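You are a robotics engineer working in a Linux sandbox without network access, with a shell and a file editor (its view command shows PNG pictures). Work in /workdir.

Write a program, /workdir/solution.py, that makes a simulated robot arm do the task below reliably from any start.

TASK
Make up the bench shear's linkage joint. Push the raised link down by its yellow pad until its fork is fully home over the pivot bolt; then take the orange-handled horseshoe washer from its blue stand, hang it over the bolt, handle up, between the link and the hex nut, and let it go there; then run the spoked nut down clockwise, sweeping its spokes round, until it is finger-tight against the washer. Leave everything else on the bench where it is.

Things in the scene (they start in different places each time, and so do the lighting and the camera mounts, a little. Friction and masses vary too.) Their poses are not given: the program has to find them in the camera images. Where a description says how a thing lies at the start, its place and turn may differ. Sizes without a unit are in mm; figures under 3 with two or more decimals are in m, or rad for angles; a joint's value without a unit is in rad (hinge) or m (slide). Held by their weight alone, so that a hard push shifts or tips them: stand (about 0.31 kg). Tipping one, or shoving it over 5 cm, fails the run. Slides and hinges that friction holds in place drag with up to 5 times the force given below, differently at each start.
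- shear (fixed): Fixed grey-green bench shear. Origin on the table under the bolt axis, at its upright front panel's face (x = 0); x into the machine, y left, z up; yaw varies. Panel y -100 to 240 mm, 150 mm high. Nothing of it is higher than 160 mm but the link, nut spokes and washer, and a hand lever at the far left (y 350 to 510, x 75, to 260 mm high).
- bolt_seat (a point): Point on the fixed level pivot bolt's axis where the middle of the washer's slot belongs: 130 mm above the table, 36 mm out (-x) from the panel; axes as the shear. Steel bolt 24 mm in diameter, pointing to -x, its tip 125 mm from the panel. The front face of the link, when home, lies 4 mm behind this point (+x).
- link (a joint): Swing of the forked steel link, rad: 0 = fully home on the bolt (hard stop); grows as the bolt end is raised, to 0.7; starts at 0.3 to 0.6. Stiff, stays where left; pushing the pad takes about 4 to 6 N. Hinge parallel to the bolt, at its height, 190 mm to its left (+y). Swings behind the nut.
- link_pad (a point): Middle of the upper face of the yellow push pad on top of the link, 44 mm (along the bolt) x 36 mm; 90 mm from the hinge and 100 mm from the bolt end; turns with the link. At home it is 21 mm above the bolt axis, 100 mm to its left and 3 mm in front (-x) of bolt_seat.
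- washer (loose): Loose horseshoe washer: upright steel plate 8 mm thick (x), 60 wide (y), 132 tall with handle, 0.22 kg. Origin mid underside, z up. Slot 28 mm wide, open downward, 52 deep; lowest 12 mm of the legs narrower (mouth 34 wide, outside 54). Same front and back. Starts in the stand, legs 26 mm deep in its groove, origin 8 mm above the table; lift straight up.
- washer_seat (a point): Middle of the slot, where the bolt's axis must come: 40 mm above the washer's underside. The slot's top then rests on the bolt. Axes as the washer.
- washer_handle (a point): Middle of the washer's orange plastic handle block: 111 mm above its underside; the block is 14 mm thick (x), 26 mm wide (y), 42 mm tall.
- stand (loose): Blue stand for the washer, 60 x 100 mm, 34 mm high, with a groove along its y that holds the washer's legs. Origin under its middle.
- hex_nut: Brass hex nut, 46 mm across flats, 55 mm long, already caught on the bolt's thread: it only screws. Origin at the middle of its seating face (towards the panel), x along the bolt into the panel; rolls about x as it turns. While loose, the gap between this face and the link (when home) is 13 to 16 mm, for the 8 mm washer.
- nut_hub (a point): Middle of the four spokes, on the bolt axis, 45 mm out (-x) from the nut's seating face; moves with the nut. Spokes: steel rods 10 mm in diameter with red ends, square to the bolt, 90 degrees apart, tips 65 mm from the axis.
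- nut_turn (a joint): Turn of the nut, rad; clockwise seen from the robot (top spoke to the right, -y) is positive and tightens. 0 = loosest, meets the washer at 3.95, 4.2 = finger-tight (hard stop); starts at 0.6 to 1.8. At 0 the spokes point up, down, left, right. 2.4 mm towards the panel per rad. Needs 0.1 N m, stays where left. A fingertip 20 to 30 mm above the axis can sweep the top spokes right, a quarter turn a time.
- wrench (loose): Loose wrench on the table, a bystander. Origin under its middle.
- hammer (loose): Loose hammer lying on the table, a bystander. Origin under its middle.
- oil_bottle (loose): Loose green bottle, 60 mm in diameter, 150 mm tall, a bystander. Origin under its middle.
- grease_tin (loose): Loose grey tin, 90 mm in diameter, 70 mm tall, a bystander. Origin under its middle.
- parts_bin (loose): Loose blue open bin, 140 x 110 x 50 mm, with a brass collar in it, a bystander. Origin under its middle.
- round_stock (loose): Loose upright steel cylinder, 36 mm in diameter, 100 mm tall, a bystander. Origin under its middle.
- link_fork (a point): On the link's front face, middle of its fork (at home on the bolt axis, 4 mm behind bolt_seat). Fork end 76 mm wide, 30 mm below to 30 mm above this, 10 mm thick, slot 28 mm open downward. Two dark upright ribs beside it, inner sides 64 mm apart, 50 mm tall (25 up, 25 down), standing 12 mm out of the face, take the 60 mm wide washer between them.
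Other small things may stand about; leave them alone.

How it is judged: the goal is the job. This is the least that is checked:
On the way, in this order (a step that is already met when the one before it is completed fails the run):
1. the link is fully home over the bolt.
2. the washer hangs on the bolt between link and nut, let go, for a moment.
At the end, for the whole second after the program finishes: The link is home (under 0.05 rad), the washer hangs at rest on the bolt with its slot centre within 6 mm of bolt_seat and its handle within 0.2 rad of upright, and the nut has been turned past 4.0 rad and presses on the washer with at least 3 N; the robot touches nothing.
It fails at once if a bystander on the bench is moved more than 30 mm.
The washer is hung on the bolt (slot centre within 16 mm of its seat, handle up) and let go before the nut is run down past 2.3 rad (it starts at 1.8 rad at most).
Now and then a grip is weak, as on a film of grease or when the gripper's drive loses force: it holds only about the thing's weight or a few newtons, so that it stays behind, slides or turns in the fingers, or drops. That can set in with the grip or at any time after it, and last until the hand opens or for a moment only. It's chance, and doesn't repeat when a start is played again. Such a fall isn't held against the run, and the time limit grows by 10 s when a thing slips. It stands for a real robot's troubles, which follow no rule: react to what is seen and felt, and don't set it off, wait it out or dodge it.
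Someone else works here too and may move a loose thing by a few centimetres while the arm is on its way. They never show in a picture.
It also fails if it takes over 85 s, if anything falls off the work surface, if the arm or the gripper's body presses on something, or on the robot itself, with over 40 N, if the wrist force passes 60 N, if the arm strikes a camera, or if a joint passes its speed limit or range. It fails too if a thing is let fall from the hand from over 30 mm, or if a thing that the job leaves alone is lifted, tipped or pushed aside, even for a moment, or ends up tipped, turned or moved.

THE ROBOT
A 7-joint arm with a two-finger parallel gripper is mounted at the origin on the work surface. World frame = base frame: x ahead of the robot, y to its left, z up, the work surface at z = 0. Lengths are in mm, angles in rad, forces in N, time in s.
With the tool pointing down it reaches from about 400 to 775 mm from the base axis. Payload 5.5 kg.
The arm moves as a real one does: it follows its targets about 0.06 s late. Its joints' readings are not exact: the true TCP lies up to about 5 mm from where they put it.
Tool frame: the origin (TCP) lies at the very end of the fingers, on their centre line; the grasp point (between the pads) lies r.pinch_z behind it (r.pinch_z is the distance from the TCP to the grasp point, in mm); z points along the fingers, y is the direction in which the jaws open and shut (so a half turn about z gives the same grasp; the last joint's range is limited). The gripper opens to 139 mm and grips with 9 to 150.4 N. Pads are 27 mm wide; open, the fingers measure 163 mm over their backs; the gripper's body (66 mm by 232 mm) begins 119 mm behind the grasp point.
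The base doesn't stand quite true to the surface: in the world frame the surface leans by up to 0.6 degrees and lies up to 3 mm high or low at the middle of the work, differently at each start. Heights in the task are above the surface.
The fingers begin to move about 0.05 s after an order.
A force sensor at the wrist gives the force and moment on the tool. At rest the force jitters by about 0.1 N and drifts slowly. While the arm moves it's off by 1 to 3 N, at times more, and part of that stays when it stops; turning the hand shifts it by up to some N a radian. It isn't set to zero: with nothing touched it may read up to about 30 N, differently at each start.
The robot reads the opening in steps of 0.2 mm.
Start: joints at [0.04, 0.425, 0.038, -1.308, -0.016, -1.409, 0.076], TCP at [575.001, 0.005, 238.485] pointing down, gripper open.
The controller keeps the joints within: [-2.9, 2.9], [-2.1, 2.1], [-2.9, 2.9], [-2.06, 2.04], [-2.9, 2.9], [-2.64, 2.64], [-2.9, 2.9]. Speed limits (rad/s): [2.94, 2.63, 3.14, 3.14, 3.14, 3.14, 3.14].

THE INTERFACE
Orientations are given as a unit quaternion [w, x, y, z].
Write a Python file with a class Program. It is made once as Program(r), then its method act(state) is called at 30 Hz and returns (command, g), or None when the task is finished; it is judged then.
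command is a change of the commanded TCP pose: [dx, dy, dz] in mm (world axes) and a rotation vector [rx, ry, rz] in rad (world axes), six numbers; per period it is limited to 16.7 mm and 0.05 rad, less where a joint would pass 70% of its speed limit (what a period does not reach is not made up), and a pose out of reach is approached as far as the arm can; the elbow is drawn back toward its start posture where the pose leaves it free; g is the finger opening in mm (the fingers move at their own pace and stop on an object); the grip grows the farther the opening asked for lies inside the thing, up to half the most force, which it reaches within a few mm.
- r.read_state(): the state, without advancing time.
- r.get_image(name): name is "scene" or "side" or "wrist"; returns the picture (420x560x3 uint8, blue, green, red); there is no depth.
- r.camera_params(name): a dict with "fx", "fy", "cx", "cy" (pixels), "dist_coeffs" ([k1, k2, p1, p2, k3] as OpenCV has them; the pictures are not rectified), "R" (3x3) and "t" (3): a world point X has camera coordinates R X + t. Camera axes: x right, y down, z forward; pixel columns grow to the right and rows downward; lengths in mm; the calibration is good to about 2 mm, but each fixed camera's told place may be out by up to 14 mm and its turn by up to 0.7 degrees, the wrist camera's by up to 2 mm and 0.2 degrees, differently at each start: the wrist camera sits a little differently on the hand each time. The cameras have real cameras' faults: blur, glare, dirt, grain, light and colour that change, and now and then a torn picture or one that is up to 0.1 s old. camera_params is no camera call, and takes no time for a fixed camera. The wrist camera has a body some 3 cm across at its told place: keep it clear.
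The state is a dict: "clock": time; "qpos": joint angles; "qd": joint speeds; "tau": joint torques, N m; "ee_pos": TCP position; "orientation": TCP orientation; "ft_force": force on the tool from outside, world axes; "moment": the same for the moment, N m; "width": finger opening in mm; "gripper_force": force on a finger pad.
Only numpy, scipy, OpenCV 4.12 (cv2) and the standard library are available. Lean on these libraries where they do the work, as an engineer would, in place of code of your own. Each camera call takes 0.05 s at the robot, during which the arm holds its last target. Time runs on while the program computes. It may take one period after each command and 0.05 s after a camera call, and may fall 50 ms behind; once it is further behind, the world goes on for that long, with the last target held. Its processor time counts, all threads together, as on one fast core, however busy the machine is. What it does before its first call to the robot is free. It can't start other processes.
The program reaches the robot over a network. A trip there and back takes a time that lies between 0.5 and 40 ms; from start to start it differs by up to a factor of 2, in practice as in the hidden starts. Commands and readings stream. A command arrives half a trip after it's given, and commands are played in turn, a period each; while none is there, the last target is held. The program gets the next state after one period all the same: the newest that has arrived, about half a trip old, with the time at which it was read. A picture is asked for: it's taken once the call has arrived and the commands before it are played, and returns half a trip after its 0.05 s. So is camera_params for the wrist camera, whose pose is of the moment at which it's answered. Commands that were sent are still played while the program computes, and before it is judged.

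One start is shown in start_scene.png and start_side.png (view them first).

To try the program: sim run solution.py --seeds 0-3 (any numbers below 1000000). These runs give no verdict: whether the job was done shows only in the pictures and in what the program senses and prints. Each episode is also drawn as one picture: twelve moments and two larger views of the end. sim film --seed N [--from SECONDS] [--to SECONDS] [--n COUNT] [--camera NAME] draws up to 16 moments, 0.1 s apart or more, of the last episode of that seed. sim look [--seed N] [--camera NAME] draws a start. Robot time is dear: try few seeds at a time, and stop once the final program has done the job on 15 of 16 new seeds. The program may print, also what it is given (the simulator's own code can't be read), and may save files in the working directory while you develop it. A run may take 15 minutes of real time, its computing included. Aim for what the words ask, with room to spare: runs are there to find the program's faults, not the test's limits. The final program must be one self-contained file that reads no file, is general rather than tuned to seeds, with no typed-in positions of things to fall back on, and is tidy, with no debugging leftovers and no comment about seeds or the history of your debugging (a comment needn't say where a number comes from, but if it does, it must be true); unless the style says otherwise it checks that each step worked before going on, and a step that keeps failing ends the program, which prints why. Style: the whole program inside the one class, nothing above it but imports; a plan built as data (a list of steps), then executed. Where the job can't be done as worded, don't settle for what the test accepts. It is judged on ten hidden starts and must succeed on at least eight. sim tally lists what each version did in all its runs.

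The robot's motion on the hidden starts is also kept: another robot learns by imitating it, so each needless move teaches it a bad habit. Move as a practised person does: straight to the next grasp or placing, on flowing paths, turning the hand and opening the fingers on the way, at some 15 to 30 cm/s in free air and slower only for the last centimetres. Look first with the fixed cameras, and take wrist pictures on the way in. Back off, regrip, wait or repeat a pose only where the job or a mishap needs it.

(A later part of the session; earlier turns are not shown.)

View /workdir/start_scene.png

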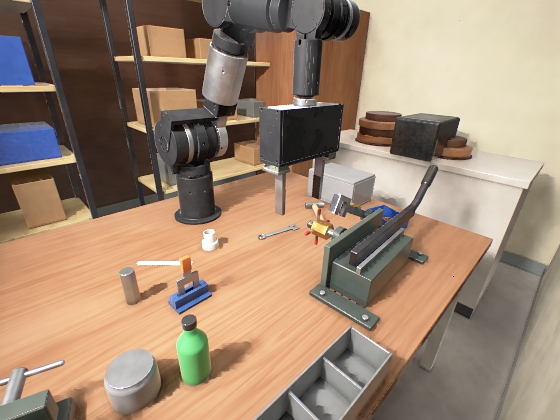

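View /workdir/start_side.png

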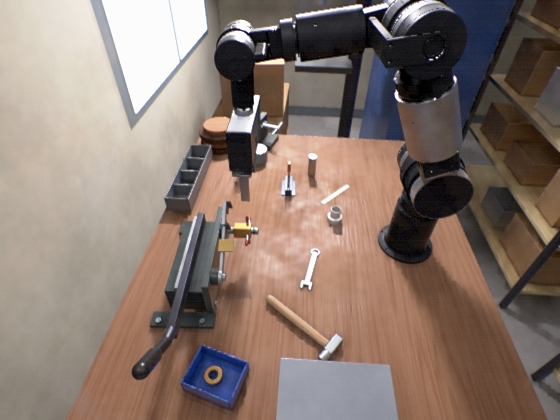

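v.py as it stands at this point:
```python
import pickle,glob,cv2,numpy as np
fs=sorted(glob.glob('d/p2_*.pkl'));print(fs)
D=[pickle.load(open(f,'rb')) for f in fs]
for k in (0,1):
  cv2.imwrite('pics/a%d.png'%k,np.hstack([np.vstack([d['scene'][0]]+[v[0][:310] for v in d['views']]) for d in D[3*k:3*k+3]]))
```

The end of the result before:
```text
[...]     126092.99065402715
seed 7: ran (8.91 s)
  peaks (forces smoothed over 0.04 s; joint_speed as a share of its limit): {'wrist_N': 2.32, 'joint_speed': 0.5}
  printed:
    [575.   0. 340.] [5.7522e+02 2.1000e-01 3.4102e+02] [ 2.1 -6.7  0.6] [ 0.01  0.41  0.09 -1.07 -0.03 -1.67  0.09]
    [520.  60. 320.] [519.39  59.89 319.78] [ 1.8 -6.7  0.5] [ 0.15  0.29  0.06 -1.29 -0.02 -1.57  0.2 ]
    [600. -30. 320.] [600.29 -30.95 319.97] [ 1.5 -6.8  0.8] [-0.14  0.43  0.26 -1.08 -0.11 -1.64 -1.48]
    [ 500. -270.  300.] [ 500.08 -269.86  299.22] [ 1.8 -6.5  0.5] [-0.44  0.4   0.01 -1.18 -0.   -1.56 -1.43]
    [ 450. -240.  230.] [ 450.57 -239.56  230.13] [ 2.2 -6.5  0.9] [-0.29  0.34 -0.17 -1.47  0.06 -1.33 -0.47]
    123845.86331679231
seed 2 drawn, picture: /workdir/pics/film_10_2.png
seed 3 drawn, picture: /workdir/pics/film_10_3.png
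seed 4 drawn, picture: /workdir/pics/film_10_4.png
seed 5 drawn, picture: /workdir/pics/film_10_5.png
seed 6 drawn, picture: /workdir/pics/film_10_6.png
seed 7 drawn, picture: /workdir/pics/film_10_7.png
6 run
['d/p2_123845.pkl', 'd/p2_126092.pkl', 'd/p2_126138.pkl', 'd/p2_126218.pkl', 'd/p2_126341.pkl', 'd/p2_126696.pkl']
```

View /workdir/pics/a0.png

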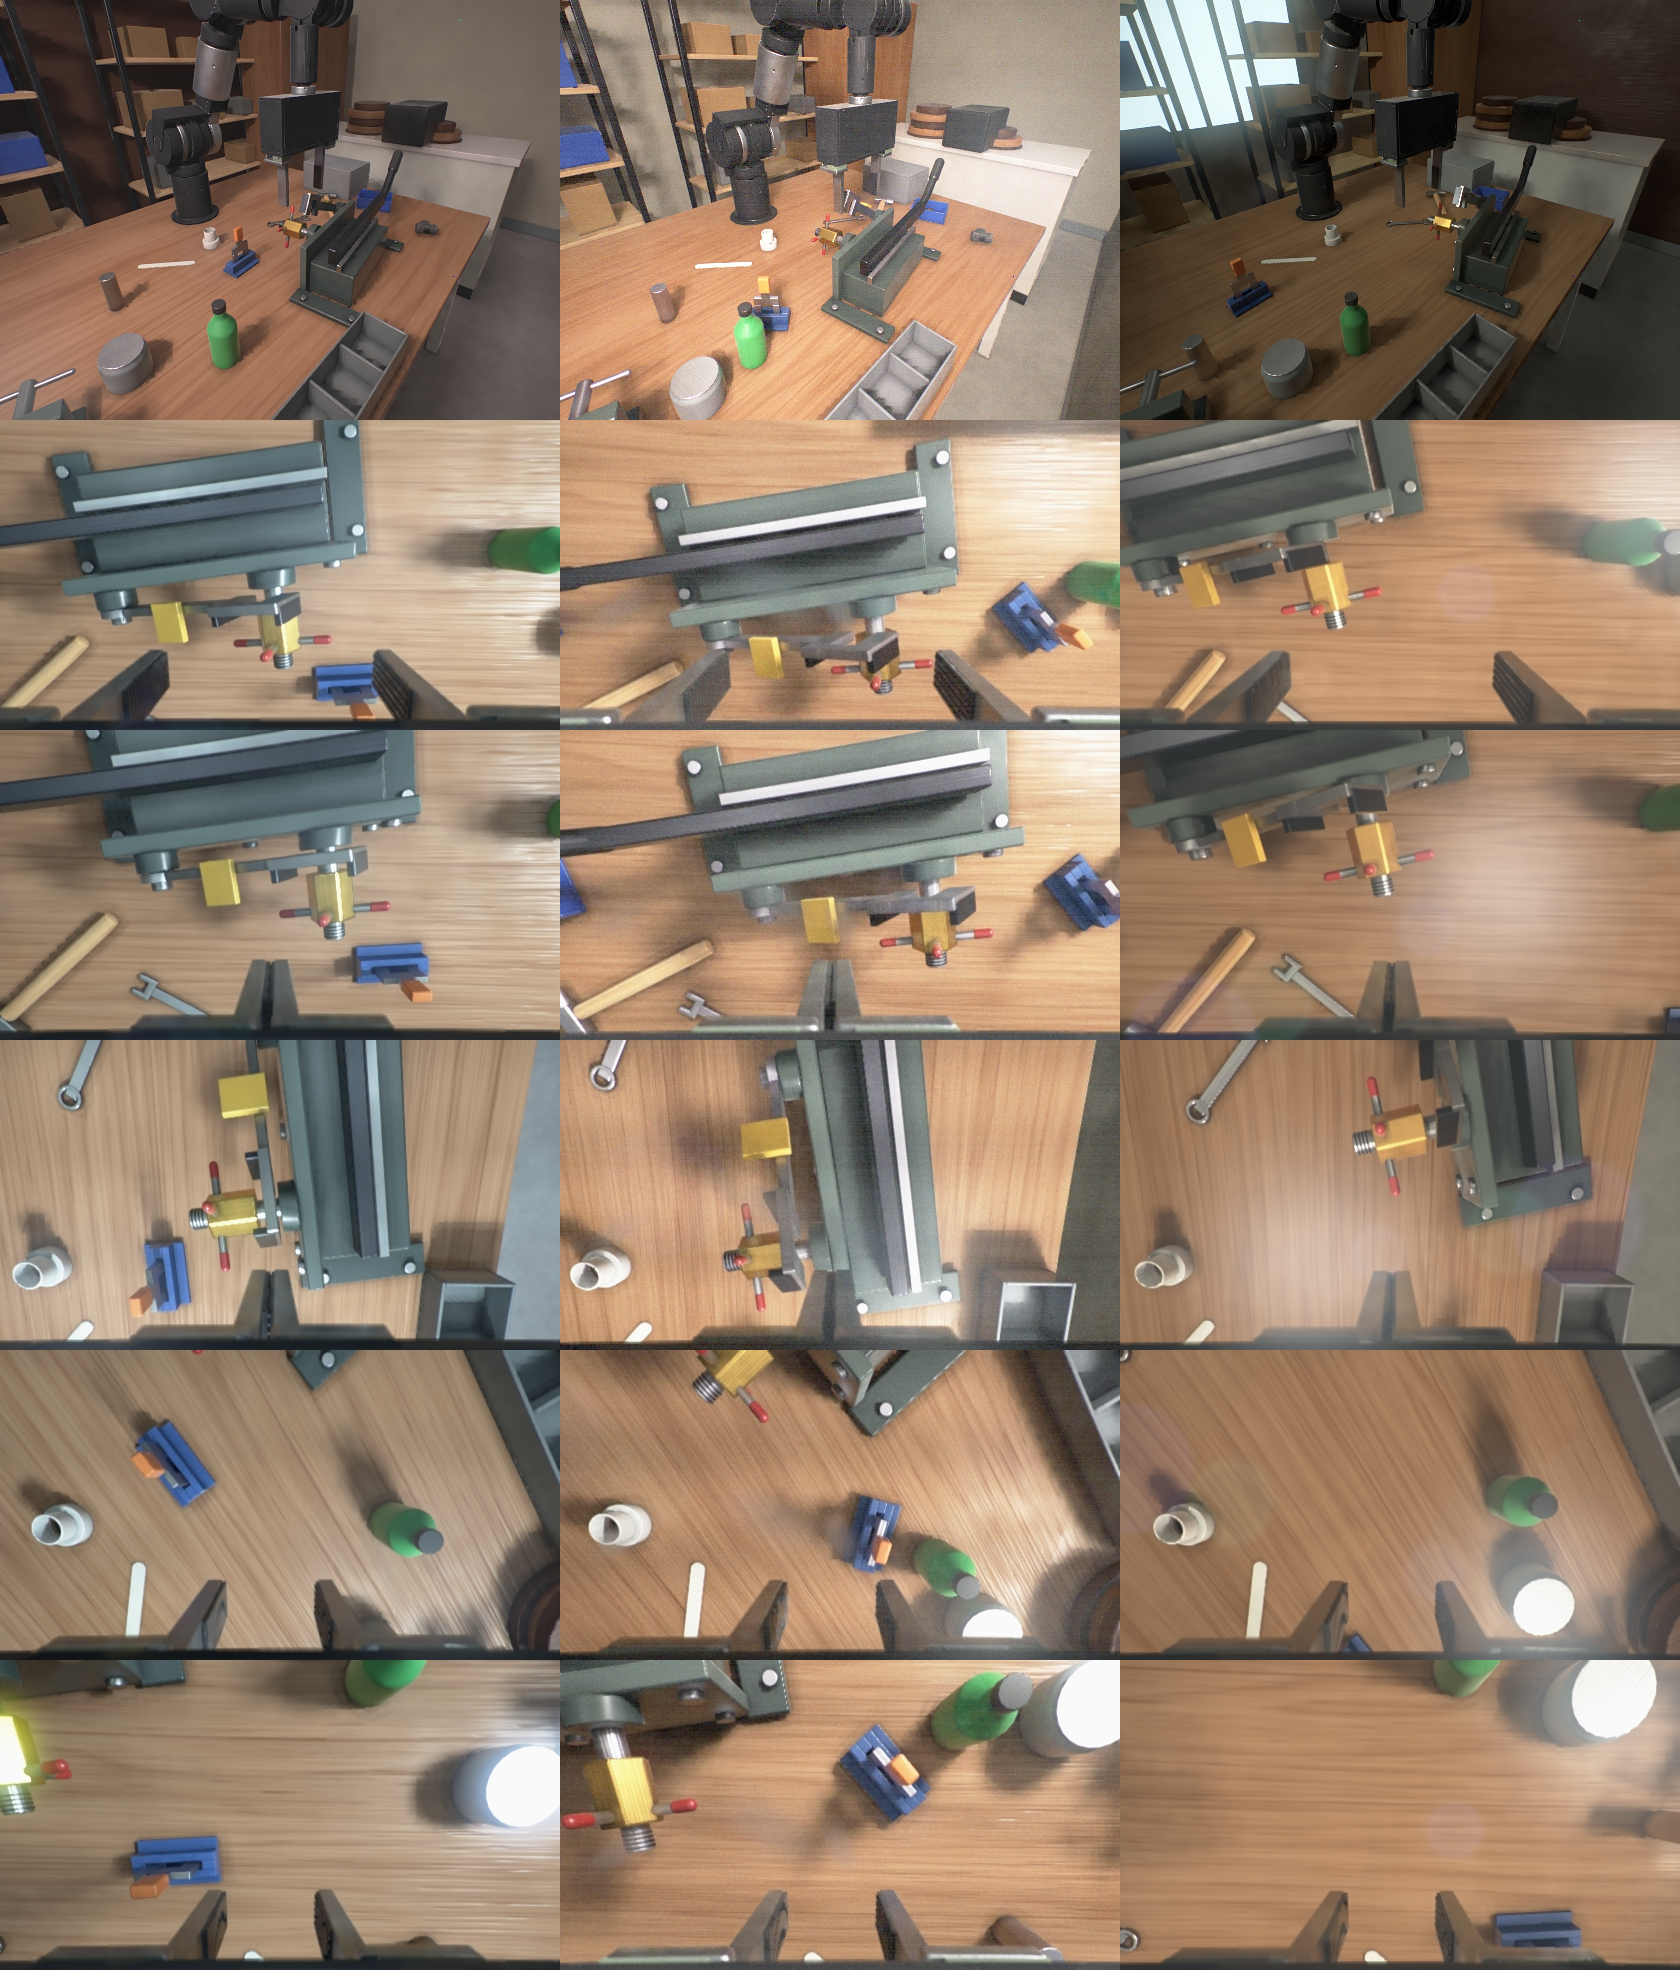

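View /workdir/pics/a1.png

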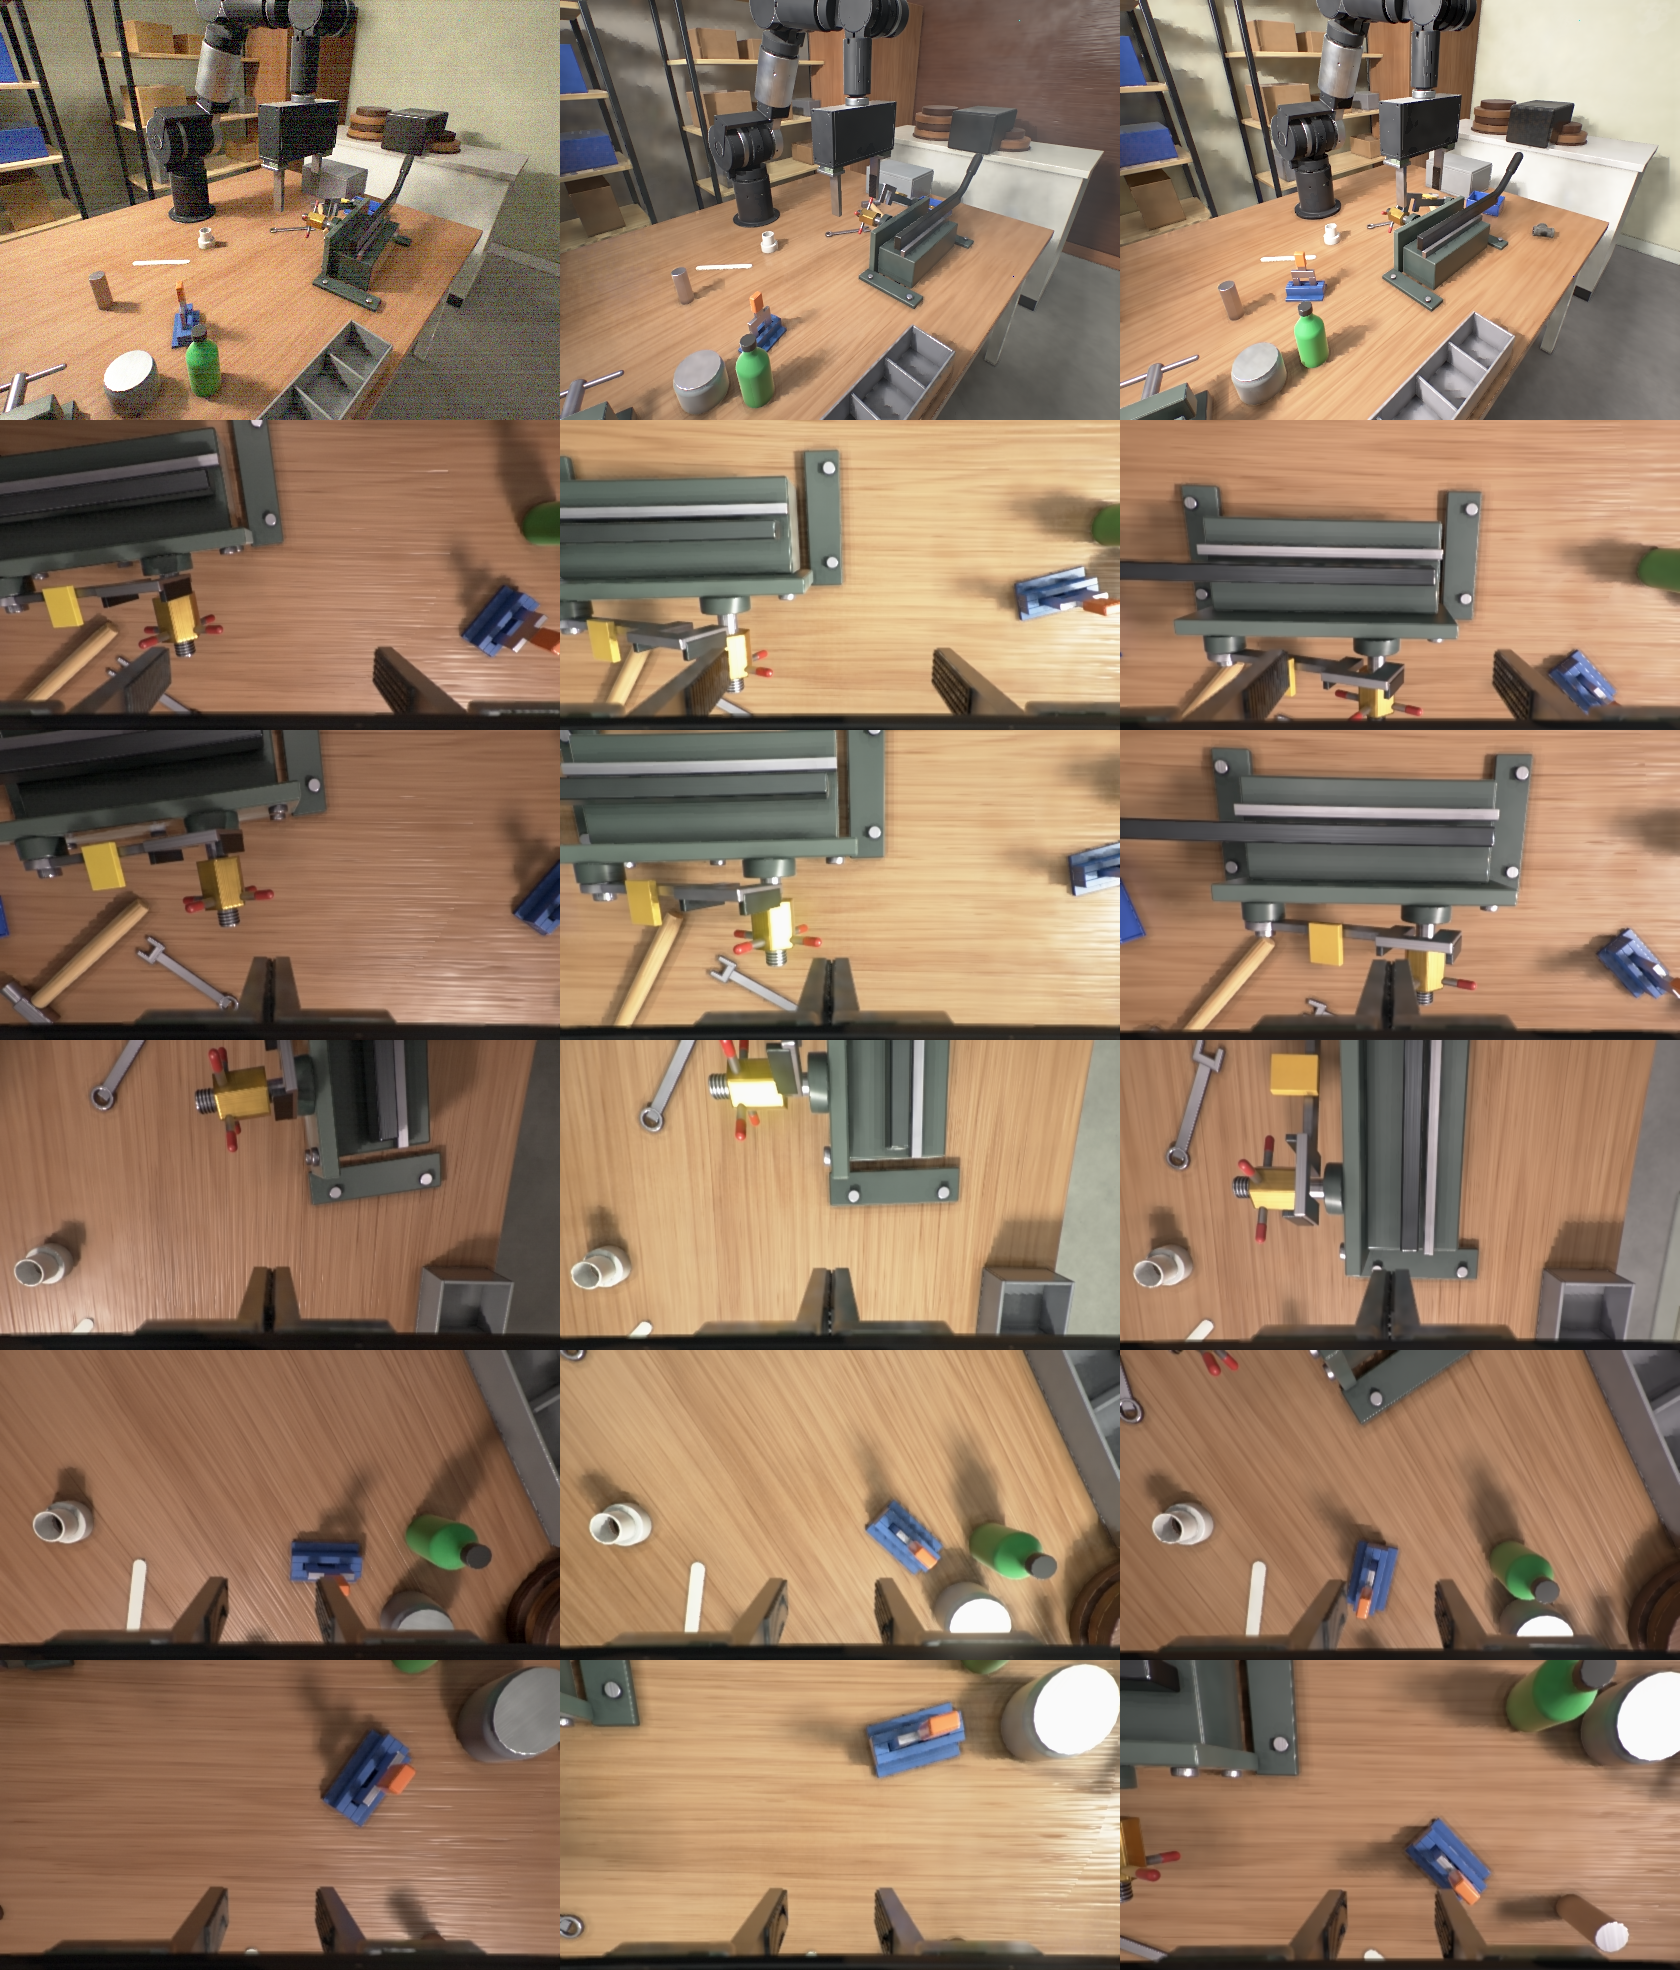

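```bash
cd /workdir; cat > v.py <<'E'
import pickle,glob,cv2,numpy as np
d=pickle.load(open('d/p2_123845.pkl','rb'));e=pickle.load(open('d/p2_126696.pkl','rb'))
z=lambda im:cv2.resize(im,None,fx=3,fy=3,interpolation=cv2.INTER_CUBIC)
cv2.imwrite('pics/a0.png',np.vstack([z(d['views'][0][0][:310]),z(d['views'][1][0][:310])]))
cv2.imwrite('pics/a1.png',np.vstack([z(d['views'][2][0][:310]),z(e['views'][1][0][:310])]))
f=pickle.load(open('d/p2_126092.pkl','rb'))
z=lambda im:cv2.resize(im,None,fx=4,fy=4,interpolation=cv2.INTER_CUBIC)
cv2.imwrite('pics/a2.png',np.vstack([z(e['scene'][0][140:340,140:500]),z(e['side'][0][140:380,100:460])]))
E
python3 v.py
```

View /workdir/pics/a0.png

View /workdir/pics/a1.png

View /workdir/pics/a2.png

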